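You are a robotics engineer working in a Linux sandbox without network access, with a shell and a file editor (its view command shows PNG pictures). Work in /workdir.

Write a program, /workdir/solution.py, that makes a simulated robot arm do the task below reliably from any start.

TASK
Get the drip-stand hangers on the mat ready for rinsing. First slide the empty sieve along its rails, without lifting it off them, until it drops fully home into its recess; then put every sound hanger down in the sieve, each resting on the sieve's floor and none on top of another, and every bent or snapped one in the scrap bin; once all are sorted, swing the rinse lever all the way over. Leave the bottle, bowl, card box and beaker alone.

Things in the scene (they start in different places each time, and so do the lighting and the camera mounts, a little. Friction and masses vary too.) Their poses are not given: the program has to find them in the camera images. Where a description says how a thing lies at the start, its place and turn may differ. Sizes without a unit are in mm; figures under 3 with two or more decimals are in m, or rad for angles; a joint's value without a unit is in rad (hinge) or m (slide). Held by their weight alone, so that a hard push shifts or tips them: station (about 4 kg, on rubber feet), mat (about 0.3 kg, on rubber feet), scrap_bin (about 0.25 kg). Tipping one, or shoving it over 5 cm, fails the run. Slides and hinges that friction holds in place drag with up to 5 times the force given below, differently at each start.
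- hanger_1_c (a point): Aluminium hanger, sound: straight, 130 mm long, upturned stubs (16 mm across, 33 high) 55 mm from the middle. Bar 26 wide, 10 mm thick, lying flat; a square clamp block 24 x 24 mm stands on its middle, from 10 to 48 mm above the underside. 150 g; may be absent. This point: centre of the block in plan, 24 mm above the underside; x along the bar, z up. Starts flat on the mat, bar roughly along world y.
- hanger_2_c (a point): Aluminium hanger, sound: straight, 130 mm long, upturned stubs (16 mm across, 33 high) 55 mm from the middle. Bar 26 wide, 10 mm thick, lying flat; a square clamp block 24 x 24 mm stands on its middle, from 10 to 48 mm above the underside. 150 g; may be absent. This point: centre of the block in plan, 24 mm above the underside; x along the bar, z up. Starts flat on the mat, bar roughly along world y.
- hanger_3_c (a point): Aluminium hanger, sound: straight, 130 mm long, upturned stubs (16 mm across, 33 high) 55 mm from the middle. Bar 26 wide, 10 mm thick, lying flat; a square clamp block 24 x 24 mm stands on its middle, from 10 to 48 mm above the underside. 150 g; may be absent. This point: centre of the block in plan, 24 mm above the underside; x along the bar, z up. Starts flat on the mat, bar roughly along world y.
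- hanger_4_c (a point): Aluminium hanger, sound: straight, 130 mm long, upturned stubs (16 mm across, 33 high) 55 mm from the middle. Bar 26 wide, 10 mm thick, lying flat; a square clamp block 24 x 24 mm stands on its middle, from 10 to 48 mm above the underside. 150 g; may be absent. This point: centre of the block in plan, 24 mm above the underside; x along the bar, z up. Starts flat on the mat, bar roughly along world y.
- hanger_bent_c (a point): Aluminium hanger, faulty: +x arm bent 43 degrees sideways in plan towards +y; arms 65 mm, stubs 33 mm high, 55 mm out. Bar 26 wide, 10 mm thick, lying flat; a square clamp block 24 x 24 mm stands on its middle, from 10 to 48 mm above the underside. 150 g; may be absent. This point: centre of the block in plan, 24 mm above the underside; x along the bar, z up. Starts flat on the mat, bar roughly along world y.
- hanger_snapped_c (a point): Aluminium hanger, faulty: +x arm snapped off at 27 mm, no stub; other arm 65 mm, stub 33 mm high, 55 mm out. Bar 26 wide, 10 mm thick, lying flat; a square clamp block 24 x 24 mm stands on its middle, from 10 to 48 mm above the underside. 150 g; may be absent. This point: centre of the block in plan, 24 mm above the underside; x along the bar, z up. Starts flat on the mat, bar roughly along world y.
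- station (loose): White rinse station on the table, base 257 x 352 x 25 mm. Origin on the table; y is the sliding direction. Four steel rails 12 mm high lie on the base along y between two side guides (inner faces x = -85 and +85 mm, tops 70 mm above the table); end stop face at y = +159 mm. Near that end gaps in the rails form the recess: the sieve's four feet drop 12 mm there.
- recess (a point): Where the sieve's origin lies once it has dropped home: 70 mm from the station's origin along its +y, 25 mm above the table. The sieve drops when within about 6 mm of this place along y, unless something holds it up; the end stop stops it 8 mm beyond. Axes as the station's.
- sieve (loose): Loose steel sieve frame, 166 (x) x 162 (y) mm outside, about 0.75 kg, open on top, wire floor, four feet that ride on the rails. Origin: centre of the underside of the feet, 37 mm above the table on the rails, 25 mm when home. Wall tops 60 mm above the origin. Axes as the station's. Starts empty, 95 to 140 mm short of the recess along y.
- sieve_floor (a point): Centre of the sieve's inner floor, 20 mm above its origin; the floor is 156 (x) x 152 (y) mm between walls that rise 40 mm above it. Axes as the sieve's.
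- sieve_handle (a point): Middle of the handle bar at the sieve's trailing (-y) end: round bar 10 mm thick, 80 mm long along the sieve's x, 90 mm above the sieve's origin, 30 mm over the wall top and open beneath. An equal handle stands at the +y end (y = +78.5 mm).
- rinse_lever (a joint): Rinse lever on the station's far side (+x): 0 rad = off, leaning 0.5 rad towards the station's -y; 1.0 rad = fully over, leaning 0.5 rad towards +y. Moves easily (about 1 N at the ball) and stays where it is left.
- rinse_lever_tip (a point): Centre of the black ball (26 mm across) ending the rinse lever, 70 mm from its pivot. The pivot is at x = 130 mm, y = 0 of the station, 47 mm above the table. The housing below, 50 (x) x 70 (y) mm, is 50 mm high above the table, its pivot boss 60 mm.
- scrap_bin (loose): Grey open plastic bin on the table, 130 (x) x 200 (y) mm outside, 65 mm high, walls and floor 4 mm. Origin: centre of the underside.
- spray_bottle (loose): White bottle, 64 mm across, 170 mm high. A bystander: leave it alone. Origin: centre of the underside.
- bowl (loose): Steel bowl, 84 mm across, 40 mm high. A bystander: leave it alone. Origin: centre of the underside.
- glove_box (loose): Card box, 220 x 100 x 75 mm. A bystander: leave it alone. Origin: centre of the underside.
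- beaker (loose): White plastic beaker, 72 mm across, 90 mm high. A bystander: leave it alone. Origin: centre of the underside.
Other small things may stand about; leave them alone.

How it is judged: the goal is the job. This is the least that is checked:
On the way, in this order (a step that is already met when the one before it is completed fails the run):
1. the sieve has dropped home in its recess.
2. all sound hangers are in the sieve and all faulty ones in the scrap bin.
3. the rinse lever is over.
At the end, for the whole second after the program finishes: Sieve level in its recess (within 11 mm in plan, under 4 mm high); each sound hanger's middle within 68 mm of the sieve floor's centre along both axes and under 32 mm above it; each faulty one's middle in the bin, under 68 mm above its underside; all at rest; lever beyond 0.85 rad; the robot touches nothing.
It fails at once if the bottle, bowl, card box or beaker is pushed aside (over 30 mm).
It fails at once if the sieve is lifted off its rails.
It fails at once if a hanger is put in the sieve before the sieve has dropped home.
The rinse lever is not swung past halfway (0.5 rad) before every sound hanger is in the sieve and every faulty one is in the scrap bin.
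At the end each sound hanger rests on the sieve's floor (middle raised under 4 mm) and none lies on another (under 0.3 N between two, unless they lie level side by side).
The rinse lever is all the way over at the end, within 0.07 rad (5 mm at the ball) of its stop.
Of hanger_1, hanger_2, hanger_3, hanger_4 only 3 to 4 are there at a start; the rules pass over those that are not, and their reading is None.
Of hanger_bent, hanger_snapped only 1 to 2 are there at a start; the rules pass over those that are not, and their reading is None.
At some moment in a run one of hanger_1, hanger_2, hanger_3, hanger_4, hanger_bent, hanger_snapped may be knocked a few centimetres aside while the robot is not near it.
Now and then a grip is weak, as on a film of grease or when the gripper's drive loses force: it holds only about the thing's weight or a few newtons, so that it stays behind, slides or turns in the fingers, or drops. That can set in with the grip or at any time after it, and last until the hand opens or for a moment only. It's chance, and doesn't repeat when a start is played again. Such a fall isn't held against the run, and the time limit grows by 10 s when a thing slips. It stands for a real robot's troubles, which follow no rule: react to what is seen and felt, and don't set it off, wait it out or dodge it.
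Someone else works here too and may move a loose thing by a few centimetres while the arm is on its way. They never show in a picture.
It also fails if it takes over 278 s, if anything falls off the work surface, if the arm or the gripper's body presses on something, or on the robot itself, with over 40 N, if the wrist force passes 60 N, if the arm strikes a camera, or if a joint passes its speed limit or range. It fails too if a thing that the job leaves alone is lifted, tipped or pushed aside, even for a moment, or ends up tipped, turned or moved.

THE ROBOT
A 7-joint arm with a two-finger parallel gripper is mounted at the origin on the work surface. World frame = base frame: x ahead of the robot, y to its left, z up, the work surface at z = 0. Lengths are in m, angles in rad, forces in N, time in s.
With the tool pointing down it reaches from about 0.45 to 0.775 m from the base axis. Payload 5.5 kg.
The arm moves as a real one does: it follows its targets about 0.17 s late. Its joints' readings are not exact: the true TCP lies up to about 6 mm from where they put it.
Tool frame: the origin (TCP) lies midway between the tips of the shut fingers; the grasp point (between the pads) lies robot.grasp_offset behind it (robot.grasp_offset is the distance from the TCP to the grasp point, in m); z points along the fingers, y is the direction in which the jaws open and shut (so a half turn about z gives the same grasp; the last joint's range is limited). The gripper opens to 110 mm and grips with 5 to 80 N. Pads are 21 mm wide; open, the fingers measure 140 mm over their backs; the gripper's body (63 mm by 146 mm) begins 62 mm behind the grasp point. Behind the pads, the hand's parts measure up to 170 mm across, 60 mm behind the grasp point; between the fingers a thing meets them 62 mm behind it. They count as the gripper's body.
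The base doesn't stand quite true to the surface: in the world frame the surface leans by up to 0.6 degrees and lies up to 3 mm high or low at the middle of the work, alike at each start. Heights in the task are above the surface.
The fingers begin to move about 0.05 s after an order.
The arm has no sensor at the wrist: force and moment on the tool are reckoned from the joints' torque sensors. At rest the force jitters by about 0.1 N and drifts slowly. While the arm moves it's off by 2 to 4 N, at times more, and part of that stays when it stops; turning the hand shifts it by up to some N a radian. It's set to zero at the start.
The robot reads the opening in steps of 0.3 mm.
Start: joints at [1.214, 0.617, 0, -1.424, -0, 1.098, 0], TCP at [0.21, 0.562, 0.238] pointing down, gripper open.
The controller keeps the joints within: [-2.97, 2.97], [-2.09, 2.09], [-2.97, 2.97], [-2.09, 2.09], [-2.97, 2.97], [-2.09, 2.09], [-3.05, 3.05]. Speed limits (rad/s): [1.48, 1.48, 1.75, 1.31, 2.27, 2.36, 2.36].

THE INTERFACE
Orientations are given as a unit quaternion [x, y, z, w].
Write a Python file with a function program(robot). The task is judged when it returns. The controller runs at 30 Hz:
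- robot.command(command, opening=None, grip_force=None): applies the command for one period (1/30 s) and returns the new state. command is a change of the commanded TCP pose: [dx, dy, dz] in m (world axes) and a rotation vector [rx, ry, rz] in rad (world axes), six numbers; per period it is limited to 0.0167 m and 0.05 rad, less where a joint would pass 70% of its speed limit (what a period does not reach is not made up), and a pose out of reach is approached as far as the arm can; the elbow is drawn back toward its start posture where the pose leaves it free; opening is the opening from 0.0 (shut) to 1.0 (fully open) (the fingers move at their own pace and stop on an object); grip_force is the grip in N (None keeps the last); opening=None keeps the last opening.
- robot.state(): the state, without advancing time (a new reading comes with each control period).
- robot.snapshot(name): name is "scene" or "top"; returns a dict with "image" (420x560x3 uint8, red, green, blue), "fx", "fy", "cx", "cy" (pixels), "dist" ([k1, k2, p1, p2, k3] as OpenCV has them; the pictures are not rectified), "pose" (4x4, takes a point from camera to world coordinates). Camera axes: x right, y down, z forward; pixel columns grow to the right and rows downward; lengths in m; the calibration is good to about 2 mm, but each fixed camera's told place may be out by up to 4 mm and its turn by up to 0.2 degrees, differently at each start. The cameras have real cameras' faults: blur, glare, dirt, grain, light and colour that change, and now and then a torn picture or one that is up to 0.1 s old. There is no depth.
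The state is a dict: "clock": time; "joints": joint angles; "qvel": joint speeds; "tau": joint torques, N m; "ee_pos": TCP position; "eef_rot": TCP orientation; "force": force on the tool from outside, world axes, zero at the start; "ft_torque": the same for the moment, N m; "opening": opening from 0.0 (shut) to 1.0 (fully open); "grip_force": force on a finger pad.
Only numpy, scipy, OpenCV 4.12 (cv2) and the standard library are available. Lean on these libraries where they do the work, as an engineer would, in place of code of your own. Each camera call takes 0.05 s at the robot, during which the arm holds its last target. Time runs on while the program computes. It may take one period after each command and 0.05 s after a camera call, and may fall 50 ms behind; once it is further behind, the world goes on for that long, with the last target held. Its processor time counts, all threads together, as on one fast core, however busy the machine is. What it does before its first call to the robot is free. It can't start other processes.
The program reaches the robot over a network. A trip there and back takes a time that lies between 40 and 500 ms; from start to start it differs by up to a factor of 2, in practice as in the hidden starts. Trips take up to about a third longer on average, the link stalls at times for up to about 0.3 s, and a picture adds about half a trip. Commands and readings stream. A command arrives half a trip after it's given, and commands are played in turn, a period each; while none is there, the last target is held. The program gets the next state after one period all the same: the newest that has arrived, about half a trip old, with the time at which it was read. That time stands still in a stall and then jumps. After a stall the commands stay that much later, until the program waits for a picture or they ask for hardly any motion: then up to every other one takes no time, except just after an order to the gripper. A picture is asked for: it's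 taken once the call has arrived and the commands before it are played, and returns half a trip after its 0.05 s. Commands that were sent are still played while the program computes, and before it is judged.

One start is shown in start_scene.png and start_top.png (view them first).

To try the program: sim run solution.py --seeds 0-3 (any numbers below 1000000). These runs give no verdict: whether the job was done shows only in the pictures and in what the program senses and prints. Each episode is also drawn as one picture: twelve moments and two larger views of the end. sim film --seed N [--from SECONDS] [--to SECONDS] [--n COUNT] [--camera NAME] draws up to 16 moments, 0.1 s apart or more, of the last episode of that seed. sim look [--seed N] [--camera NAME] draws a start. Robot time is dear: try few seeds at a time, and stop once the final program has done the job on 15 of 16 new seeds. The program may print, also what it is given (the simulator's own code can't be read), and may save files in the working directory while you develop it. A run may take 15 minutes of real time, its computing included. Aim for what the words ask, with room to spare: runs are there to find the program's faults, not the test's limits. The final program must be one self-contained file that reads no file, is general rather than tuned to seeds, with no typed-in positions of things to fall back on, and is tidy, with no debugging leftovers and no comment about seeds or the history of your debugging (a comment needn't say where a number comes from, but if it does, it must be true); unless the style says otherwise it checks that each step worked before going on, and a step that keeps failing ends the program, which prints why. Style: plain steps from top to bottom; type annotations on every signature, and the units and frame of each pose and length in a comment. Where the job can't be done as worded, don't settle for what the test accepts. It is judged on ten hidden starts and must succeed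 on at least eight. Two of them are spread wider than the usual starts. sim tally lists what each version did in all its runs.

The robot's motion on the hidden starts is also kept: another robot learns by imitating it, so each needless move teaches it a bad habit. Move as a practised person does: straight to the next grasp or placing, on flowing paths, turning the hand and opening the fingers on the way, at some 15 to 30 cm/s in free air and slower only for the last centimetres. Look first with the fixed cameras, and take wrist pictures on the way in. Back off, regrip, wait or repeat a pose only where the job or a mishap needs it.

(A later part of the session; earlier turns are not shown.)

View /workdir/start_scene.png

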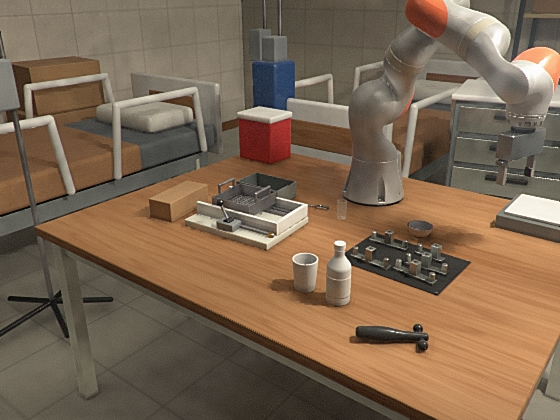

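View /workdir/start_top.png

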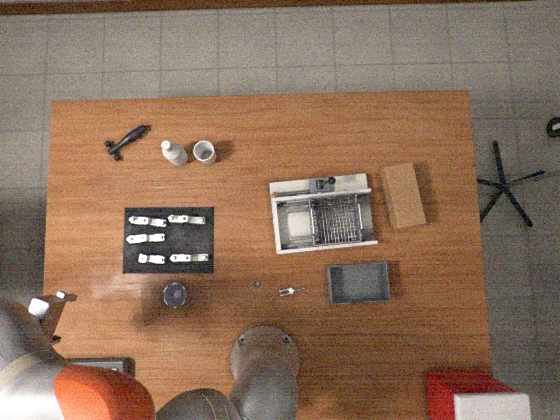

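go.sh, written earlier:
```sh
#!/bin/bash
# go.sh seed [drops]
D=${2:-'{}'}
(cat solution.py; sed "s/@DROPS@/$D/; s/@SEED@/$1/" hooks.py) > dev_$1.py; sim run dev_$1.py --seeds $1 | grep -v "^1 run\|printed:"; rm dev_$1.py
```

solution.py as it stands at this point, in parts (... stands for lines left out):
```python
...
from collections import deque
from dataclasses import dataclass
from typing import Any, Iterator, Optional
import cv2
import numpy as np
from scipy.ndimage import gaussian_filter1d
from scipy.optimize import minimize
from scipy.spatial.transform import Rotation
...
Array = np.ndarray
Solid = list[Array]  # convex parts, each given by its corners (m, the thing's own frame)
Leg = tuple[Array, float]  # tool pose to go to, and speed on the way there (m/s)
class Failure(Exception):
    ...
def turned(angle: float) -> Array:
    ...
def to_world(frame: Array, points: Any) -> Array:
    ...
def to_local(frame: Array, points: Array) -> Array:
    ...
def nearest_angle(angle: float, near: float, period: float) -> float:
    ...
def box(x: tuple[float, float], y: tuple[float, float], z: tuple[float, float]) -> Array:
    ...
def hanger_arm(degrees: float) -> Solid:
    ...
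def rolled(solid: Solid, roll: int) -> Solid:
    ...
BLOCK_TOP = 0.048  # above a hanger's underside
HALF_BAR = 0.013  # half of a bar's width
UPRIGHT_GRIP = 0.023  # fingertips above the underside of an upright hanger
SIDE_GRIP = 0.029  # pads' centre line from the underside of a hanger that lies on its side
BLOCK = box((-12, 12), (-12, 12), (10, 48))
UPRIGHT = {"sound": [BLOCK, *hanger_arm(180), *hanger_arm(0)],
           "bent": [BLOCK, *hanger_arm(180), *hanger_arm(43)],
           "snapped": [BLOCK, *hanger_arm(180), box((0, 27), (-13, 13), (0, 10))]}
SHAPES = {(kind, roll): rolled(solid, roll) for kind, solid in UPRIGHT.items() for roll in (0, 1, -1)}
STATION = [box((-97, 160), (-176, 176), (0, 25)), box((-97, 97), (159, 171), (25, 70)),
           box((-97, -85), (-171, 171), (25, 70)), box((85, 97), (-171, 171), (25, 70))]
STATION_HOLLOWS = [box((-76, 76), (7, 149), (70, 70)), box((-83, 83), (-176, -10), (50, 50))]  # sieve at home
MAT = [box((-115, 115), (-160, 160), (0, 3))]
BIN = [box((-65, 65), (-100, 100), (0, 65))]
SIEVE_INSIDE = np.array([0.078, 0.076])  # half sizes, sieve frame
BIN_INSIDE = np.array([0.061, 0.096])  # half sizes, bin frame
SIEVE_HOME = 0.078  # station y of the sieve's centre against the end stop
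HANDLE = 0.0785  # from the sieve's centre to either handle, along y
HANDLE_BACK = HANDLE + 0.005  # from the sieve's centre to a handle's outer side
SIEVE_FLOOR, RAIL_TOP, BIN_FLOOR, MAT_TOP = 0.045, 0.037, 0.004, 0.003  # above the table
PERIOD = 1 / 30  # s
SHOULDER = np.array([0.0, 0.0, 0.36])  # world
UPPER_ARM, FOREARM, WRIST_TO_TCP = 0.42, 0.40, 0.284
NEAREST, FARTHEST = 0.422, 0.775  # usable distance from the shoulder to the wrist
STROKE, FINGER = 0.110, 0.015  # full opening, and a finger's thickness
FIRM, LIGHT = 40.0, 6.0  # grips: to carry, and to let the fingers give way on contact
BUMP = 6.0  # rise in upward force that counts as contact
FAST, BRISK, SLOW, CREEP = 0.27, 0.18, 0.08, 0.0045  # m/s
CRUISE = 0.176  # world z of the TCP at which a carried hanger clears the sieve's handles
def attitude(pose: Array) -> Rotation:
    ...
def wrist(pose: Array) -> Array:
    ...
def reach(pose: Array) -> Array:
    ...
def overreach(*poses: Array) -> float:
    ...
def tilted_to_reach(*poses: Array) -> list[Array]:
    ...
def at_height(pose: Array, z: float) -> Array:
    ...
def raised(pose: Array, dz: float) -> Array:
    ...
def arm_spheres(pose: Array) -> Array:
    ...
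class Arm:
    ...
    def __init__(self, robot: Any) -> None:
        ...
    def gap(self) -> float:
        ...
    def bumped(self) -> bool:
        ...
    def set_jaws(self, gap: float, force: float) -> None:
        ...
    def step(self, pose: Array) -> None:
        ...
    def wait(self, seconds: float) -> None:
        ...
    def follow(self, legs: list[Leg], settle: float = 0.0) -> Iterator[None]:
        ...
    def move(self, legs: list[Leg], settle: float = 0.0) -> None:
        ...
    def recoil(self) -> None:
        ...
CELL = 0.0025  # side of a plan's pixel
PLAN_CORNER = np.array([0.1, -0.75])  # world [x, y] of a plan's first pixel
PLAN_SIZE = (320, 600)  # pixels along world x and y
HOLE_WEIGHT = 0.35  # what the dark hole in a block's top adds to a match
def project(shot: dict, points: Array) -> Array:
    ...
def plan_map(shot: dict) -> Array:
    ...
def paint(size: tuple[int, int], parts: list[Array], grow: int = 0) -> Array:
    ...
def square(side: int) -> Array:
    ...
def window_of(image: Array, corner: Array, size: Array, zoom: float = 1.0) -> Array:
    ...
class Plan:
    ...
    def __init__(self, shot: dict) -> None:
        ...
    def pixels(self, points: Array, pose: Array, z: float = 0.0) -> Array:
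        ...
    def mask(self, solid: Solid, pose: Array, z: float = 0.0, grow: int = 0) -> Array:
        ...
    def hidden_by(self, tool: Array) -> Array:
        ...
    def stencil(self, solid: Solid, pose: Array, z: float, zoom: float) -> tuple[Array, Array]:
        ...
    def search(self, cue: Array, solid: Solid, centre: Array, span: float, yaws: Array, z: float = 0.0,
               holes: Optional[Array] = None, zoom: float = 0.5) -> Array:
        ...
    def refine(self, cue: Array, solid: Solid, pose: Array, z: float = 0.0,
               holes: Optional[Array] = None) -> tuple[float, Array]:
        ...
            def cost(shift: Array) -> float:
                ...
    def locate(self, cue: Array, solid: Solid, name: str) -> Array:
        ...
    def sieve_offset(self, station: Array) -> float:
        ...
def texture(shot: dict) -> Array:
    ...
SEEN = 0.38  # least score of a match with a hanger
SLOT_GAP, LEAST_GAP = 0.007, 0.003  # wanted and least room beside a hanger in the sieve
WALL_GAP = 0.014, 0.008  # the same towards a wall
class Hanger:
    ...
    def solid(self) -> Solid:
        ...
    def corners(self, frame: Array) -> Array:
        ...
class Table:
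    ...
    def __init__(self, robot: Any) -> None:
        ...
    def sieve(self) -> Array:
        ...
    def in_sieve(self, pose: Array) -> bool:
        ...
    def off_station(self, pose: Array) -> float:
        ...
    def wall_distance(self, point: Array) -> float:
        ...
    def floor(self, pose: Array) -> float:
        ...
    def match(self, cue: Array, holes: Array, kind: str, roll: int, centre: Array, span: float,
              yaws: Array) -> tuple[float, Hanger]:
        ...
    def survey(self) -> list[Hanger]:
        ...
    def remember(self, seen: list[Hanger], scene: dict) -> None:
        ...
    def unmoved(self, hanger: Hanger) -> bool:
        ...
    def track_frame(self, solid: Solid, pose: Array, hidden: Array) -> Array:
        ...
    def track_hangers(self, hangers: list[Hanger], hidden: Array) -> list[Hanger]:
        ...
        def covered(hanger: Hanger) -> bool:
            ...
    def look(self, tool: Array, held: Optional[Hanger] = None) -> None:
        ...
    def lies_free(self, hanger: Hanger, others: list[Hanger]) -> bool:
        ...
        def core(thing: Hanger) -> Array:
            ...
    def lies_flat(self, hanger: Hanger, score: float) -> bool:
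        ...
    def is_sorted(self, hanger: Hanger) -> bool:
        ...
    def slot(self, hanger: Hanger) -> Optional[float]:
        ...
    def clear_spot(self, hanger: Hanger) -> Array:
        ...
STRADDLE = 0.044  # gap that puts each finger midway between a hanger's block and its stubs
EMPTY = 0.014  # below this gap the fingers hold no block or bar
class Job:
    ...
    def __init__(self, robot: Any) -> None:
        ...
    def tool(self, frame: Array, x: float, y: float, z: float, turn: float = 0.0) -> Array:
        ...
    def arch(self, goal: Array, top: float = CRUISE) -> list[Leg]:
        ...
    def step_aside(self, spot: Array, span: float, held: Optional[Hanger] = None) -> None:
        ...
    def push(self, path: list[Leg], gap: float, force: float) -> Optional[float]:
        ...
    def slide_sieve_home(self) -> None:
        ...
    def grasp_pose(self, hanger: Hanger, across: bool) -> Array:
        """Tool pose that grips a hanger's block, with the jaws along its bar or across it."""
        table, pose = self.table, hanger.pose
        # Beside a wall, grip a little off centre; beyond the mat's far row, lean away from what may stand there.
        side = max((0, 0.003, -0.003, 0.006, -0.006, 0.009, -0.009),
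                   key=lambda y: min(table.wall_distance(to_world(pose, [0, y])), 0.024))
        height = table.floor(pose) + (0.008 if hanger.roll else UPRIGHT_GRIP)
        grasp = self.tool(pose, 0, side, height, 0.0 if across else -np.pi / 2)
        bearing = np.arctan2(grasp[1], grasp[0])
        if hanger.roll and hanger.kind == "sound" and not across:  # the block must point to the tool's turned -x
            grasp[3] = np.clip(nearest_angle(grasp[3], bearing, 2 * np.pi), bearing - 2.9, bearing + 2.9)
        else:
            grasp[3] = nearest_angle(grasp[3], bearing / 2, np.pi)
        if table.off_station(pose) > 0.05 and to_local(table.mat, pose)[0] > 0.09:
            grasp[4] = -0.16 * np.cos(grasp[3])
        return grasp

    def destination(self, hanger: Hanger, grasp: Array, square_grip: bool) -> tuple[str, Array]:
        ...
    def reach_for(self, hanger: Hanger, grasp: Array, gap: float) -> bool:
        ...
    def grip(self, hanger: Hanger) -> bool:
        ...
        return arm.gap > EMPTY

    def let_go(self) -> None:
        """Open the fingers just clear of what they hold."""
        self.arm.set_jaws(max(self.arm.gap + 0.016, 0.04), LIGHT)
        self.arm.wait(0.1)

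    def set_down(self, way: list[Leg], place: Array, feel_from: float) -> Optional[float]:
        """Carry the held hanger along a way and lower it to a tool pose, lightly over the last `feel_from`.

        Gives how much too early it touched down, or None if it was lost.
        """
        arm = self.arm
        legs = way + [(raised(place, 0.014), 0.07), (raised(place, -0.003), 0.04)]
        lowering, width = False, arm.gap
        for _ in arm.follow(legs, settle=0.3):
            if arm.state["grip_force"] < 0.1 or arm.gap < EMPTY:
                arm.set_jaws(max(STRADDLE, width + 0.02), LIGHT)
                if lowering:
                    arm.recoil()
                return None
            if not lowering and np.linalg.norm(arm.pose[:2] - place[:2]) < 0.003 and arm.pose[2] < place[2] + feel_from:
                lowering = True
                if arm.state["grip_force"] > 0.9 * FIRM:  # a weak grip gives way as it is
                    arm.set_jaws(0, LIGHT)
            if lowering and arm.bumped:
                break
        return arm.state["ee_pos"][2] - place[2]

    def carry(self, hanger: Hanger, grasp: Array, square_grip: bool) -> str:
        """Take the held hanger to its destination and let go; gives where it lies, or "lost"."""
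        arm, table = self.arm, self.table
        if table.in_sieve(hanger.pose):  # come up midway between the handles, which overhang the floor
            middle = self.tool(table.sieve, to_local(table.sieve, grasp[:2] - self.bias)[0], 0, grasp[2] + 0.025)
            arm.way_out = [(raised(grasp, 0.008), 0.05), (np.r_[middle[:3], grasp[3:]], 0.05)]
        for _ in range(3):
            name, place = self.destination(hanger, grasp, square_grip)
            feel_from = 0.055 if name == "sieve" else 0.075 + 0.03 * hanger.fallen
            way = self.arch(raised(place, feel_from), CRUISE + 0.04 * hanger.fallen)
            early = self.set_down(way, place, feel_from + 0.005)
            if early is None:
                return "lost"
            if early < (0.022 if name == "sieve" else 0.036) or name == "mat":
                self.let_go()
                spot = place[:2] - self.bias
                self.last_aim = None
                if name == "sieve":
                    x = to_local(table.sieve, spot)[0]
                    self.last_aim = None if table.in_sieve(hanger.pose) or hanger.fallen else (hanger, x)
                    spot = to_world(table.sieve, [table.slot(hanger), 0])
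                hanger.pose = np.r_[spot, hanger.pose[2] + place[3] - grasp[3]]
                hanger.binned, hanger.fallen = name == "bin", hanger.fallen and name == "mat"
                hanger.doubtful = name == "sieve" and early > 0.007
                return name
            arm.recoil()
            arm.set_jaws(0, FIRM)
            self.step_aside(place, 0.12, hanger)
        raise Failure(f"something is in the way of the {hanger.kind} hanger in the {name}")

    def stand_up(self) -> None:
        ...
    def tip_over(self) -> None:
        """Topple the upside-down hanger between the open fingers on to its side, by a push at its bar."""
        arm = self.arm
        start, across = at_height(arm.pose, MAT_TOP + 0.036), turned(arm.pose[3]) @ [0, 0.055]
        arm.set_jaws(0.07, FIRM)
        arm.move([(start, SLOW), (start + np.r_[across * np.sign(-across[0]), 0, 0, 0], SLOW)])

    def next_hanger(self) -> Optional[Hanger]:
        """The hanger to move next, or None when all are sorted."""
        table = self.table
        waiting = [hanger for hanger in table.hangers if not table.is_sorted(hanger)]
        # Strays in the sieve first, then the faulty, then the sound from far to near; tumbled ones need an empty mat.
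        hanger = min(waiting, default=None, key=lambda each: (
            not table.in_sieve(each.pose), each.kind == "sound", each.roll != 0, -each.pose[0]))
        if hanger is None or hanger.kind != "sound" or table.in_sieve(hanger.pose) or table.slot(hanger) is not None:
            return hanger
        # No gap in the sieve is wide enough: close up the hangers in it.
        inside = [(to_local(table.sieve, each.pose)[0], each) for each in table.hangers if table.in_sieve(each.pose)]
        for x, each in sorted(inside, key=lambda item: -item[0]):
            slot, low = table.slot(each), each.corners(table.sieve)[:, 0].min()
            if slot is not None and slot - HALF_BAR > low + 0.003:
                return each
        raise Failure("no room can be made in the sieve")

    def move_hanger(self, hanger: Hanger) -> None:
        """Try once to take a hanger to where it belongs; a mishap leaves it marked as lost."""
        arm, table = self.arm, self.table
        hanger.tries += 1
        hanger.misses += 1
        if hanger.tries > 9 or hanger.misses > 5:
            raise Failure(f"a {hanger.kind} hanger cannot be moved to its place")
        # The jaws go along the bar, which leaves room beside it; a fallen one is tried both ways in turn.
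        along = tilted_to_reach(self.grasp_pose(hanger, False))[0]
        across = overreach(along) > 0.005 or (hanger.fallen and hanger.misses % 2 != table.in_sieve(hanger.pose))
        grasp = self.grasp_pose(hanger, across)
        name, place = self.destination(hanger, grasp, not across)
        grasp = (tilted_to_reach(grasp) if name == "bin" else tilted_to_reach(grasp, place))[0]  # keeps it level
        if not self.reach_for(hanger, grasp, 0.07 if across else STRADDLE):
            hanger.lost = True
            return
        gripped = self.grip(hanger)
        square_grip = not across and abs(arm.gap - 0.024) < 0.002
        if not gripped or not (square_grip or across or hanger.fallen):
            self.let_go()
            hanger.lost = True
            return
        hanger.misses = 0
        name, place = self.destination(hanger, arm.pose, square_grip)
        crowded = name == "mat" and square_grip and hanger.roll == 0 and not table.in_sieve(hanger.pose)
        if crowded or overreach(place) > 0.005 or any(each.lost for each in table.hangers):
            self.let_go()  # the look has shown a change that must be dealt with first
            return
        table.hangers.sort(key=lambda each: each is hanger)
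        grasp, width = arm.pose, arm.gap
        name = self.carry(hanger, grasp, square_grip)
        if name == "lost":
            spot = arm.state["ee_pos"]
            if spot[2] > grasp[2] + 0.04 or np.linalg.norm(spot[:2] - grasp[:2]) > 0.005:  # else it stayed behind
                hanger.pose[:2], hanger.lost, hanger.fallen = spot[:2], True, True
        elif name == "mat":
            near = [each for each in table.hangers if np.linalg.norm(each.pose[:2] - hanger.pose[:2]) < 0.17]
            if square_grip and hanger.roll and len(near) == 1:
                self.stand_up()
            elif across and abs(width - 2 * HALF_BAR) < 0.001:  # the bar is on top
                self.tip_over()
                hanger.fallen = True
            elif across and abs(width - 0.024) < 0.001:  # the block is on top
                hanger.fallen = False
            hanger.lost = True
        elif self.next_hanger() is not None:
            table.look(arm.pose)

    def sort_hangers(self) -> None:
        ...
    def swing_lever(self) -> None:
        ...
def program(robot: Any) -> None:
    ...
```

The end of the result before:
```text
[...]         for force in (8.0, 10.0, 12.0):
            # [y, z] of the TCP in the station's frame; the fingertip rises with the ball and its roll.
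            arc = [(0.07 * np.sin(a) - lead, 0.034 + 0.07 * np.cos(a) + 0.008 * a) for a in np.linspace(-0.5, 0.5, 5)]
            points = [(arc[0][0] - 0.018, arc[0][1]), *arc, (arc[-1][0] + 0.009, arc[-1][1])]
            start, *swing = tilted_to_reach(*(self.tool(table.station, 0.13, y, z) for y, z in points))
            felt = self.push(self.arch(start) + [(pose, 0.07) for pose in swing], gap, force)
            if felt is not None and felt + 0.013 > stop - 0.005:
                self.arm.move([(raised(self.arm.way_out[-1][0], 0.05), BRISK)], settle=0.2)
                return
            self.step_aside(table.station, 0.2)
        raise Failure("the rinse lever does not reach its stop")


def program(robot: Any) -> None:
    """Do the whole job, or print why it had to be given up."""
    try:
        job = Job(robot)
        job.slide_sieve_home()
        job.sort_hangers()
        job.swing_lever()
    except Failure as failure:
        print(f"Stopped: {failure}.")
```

```bash
cd /workdir && cp solution.py sol_prev.py && python3 - <<'E'
s=open('solution.py').read()
def rep(a,b):
    global s
    assert s.count(a)==1,(a,s.count(a))
    s=s.replace(a,b)
rep('''    def set_down(self, way: list[Leg], place: Array, feel_from: float) -> Optional[float]:
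        """Carry the held hanger along a way and lower it to a tool pose, lightly over the last `feel_from`.

        Gives how much too early it touched down, or None if it was lost.
        """
        arm = self.arm
        legs = way + [(raised(place, 0.014), 0.07), (raised(place, -0.003), 0.04)]
''','''    def set_down(self, way: list[Leg], place: Array, feel_from: float, wedged: bool = False) -> Optional[float]:
        """Carry the held hanger along a way and lower it to a tool pose, lightly over the last `feel_from`.

        One that may be wedged in the fingers cannot give way, and is lowered more slowly.
        Gives how much too early it touched down, or None if it was lost.
        """
        arm = self.arm
        legs = way + [(raised(place, 0.014), 0.025 if wedged else 0.07),
                      (raised(place, -0.003), 0.01 if wedged else 0.04)]
''')
rep('''            early = self.set_down(way, place, feel_from + 0.005)
''','''            early = self.set_down(way, place, feel_from + 0.005, wedged=hanger.fallen and not square_grip)
''')
rep('''        inside = [(to_local(table.sieve, each.pose)[0], each) for each in table.hangers if table.in_sieve(each.pose)]
        for x, each in sorted(inside, key=lambda item: -item[0]):
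''','''        inside = [each for each in table.hangers if table.in_sieve(each.pose)]
        for each in sorted(inside, key=lambda other: -to_local(table.sieve, other.pose)[0]):
''')
rep('''        # Beside a wall, grip a little off centre; beyond the mat's far row, lean away from what may stand there.
''','''        # Beside a wall, grip a little off centre.
''')
rep('''        if table.off_station(pose) > 0.05 and to_local(table.mat, pose)[0] > 0.09:
''','''        # Beyond the mat's far row, lean away from the tall things that may stand there.
        if table.off_station(pose) > 0.05 and to_local(table.mat, pose)[0] > 0.09:
''')
rep('''        elif name == "mat":
            near = [each for each in table.hangers if np.linalg.norm(each.pose[:2] - hanger.pose[:2]) < 0.17]
            if square_grip and hanger.roll and len(near) == 1:
                self.stand_up()
            elif across and abs(width - 2 * HALF_BAR) < 0.001:  # the bar is on top
                self.tip_over()
                hanger.fallen = True
            elif across and abs(width - 0.024) < 0.001:  # the block is on top
                hanger.fallen = False
            hanger.lost = True
        elif''','''        elif name == "mat":
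            self.right_parked(hanger, square_grip, width if across else None)
        elif''')
rep('''    def next_hanger(self)''','''    def right_parked(self, hanger: Hanger, square_grip: bool, width: Optional[float]) -> None:
        """Turn a hanger just parked on the mat towards upright; `width` is its size across the bar, if felt."""
        near = [each for each in self.table.hangers if np.linalg.norm(each.pose[:2] - hanger.pose[:2]) < 0.17]
        if square_grip and hanger.roll and len(near) == 1:
            self.stand_up()
        elif width and abs(width - 2 * HALF_BAR) < 0.001:  # the bar is on top
            self.tip_over()
            hanger.fallen = True
        elif width and abs(width - 0.024) < 0.001:  # the block is on top
            hanger.fallen = False
        hanger.lost = True

    def next_hanger(self)''')
open('solution.py','w').write(s)
E
awk 'length>120{print FILENAME": "FNR": "length}' solution.py; python3 -m pyflakes solution.py 2>&1 | head; cat hooks.py go.sh; sim tally | tail -30
```

```text

# ---- development hooks
import pickle as _pk, os as _os, time as _tm
_DROPS=@DROPS@
_LOG=[];_PICS=[];_J={}
class _Rec:
    def __init__(s,r): s.r=r; s.t=0; s.drop=None; s.n=0
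    def state(s): return s.r.state()
    def snapshot(s,n):
        p=s.r.snapshot(n); _PICS.append((s.t,n,p,_J['j'].arm.pose.copy() if 'j' in _J else None)); return p
    def command(s,c,o,f):
        if s.drop is not None and 'j' in _J:
            a=_J['j'].arm
            if s.n or (np.linalg.norm(a.pose[:2]-s.drop[0][:2])>=s.drop[1] and a.pose[2]>s.drop[0][2]+.005 if s.drop[1]>=0 else f==LIGHT and a.pose[2]<-s.drop[1]):
                s.n+=1; o=.28 if s.n<9 else o
                if s.n>=9: s.drop=None; s.n=0
        st=s.r.command(c,o,f); s.t=st['clock']; _LOG.append((c,o,f,st)); return st
def _h(h): return '%s%s%s%s(%.0f,%.0f,%.0f)'%(h.kind[:2],'L'*int(h.lost),'F'*int(h.fallen),'r'*abs(h.roll),h.pose[0]*1000,h.pose[1]*1000,np.degrees(h.pose[2]))
_out=[]
def _wrap(cls,name,fmt):
    f=getattr(cls,name)
    def g(self,*a,**k):
        if cls is Job: _J['j']=self
        r=f(self,*a,**k); m=fmt(self,a,r)
        if m: print('%.1f %s'%(_J['r'].t,m))
        return r
    setattr(cls,name,g)
_wrap(Job,'push',lambda s,a,r:'push felt %s'%(r and round(r*1000,1)))
_wrap(Job,'step_aside',lambda s,a,r:'!! ASIDE -> '+' '.join(_h(h) for h in s.table.hangers if not h.binned))
_wrap(Job,'reach_for',lambda s,a,r:None if r else '!! reach failed %s z=%.0f'%(_h(a[0]),s.arm.pose[2]*1000))
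_wrap(Job,'grip',lambda s,a,r:None if r and abs(s.arm.gap-.024)<.001 and s.arm.state['grip_force']>38 else '!! grip gap %.1f f %.0f'%(s.arm.gap*1000,s.arm.state['grip_force']))
_wrap(Job,'set_down',lambda s,a,r:_J.__setitem__('e',r if r is None else round(r*1000,1)))
_wrap(Job,'stand_up',lambda s,a,r:'!! stood up, early %s'%_J['e'])
_c=Job.carry
def _carry(self,h,g,sq):
    _J['n']=_J.get('n',0)+1; b=_h(h); n=len(_LOG)
    if _J['n'] in _DROPS: _J['r'].drop=(g,_DROPS[_J['n']]); print('   (test drop)')
    r=_c(self,h,g,sq); F=[l[3]['grip_force'] for l in _LOG[n:] if l[2]==FIRM and l[3]['opening']>.15]
    print('%.1f %s -> %s early %s tilt %.2f%s%s'%(_J['r'].t,b,r,_J['e'],g[4],' WEAK %.0f'%min(F) if F and min(F)<33 else '',' x=%.0f drift %.1f'%(1000*to_local(self.table.sieve,h.pose)[0],self.drift*1000) if r=='sieve' else '')); return r
Job.carry=_carry
if 'slots' in _DROPS:
    _sl=Table.slot
    def _slot(self,h):
        n=sum(self.in_sieve(o.pose) for o in self.hangers if o is not h)
        return _DROPS['slots'][n] if n<len(_DROPS['slots']) and not self.in_sieve(h.pose) and not _J.get('full') else (_J.__setitem__('full',n>=len(_DROPS['slots']) or _J.get('full')),_sl(self,h))[1]
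    Table.slot=_slot
_p=program
def program(robot):
    r=_J['r']=_Rec(robot)
    try: _p(r)
    finally:
        j=_J.get('j')
        _pk.dump((_LOG,_PICS,j and j.table.station),open('runs/%s.pkl'%'@SEED@','wb'))
#!/bin/bash
# go.sh seed [drops]
D=${2:-'{}'}
(cat solution.py; sed "s/@DROPS@/$D/; s/@SEED@/$1/" hooks.py) > dev_$1.py; sim run dev_$1.py --seeds $1 | grep -v "^1 run\|printed:"; rm dev_$1.py
versions 1-9: 32 runs
version 10, dev_20.py: 1 runs, on seeds 20; peak wrist force 23 N, highest fall 102 mm, largest shift of a thing to be left alone 0 mm
version 11, dev_21.py: 1 runs, on seeds 21; peak wrist force 17 N, highest fall 105 mm, largest shift of a thing to be left alone 1 mm
version 12, dev_13.py: 1 runs, on seeds 13; peak wrist force 33 N, highest fall 119 mm, largest shift of a thing to be left alone 0 mm
version 13, dev_20.py: 1 runs, on seeds 20; peak wrist force 61 N, highest fall 47 mm, largest shift of a thing to be left alone 0 mm
version 14, dev_4.py: 1 runs, on seeds 4; peak wrist force 17 N, highest fall 3 mm, largest shift of a thing to be left alone 0 mm
version 15, dev_22.py: 1 runs, on seeds 22; peak wrist force 65 N, highest fall 56 mm, largest shift of a thing to be left alone 0 mm
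version 16, dev_20.py: 1 runs, on seeds 20; peak wrist force 61 N, highest fall 41 mm, largest shift of a thing to be left alone 0 mm
version 17, dev_22.py: 1 runs, on seeds 22; peak wrist force 55 N, highest fall 48 mm, largest shift of a thing to be left alone 4 mm
version 18, dev_8.py: 1 runs, on seeds 8; peak wrist force 63 N, highest fall 52 mm, largest shift of a thing to be left alone 0 mm
version 19, dev_20.py: 1 runs, on seeds 20; peak wrist force 24 N, highest fall 142 mm, largest shift of a thing to be left alone 0 mm
version 20, dev_22.py: 1 runs, on seeds 22; peak wrist force 17 N, highest fall 108 mm, largest shift of a thing to be left alone 0 mm
version 21, dev_8.py: 1 runs, on seeds 8; peak wrist force 53 N, highest fall 77 mm, largest shift of a thing to be left alone 0 mm
The program as it stands hasn't run.
```

```bash
cd /workdir && for s in 101 102 103; do ./go.sh $s; done
```

```text
seed 101: ran (56.51 s, 1.02 s of it while the program computed)
  peaks (forces smoothed over 0.04 s; joint_speed as a share of its limit): {'wrist_N': 17.31, 'joint_speed': 0.53}; upsets: ['hanger_2 knocked at 30.4 s']
    7.4 push felt -7.8
    17.6 sn(368,451,105) -> bin early 3.8 tilt 0.00
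    23.9 so(546,352,102) -> lost early None tilt 0.00 WEAK 12
    26.7 so(546,352,102) -> lost early None tilt 0.00 WEAK 3
    32.7 so(546,352,102) -> sieve early 2.9 tilt 0.00 x=51 drift 0.0
    42.0 so(436,479,106) -> sieve early 3.6 tilt 0.00 x=20 drift 2.4
    49.8 so(431,304,103) -> sieve early 1.3 tilt 0.00 x=-12 drift 3.5
    54.1 push felt 20.6
seed 101 drawn, picture: /workdir/pics/film_45_101.png
seed 102: ran (71.66 s, 1.34 s of it while the program computed)
  peaks (forces smoothed over 0.04 s; joint_speed as a share of its limit): {'wrist_N': 16.97, 'joint_speed': 0.53}; upsets: ['hanger_4 knocked at 9.4 s', 'scrap_bin was moved 26 mm at 15.4 s']
    8.0 push felt -11.0
    17.6 sn(576,311,98) -> bin early 2.4 tilt 0.00
    30.0 be(549,459,110) -> bin early 5.5 tilt 0.00
    39.4 so(516,291,95) -> sieve early 1.8 tilt 0.00 x=51 drift 0.0
    48.3 so(479,449,104) -> sieve early 3.2 tilt 0.00 x=19 drift 1.5
    57.1 so(450,457,104) -> sieve early 3.2 tilt 0.00 x=-13 drift 2.3
    64.9 so(446,282,111) -> sieve early 1.2 tilt 0.00 x=-45 drift 4.0
    69.2 push felt 20.7
seed 102 drawn, picture: /workdir/pics/film_46_102.png
seed 103: ran (61.64 s, 0.5 s of it while the program computed)
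  peaks (forces smoothed over 0.04 s; joint_speed as a share of its limit): {'wrist_N': 23.62, 'joint_speed': 0.53}; upsets: ['scrap_bin was moved 18 mm at 4.3 s', 'hanger_4 knocked at 20.3 s']
    7.3 push felt -13.5
    18.0 sn(499,469,99) -> bin early 5.2 tilt 0.00
    27.7 so(537,313,107) -> sieve early 1.4 tilt 0.00 x=51 drift 0.0
    29.7 !! ASIDE -> so(491,249,99) so(433,450,98) so(370,429,103) so(512,58,95)
    37.3 so(491,249,99) -> sieve early 1.3 tilt 0.00 x=21 drift 2.7
    46.1 so(433,450,98) -> sieve early 3.3 tilt 0.00 x=-13 drift 2.0
    55.0 so(370,429,103) -> sieve early 3.0 tilt 0.02 x=-47 drift 3.4
    59.3 push felt 20.4
seed 103 drawn, picture: /workdir/pics/film_47_103.png
```

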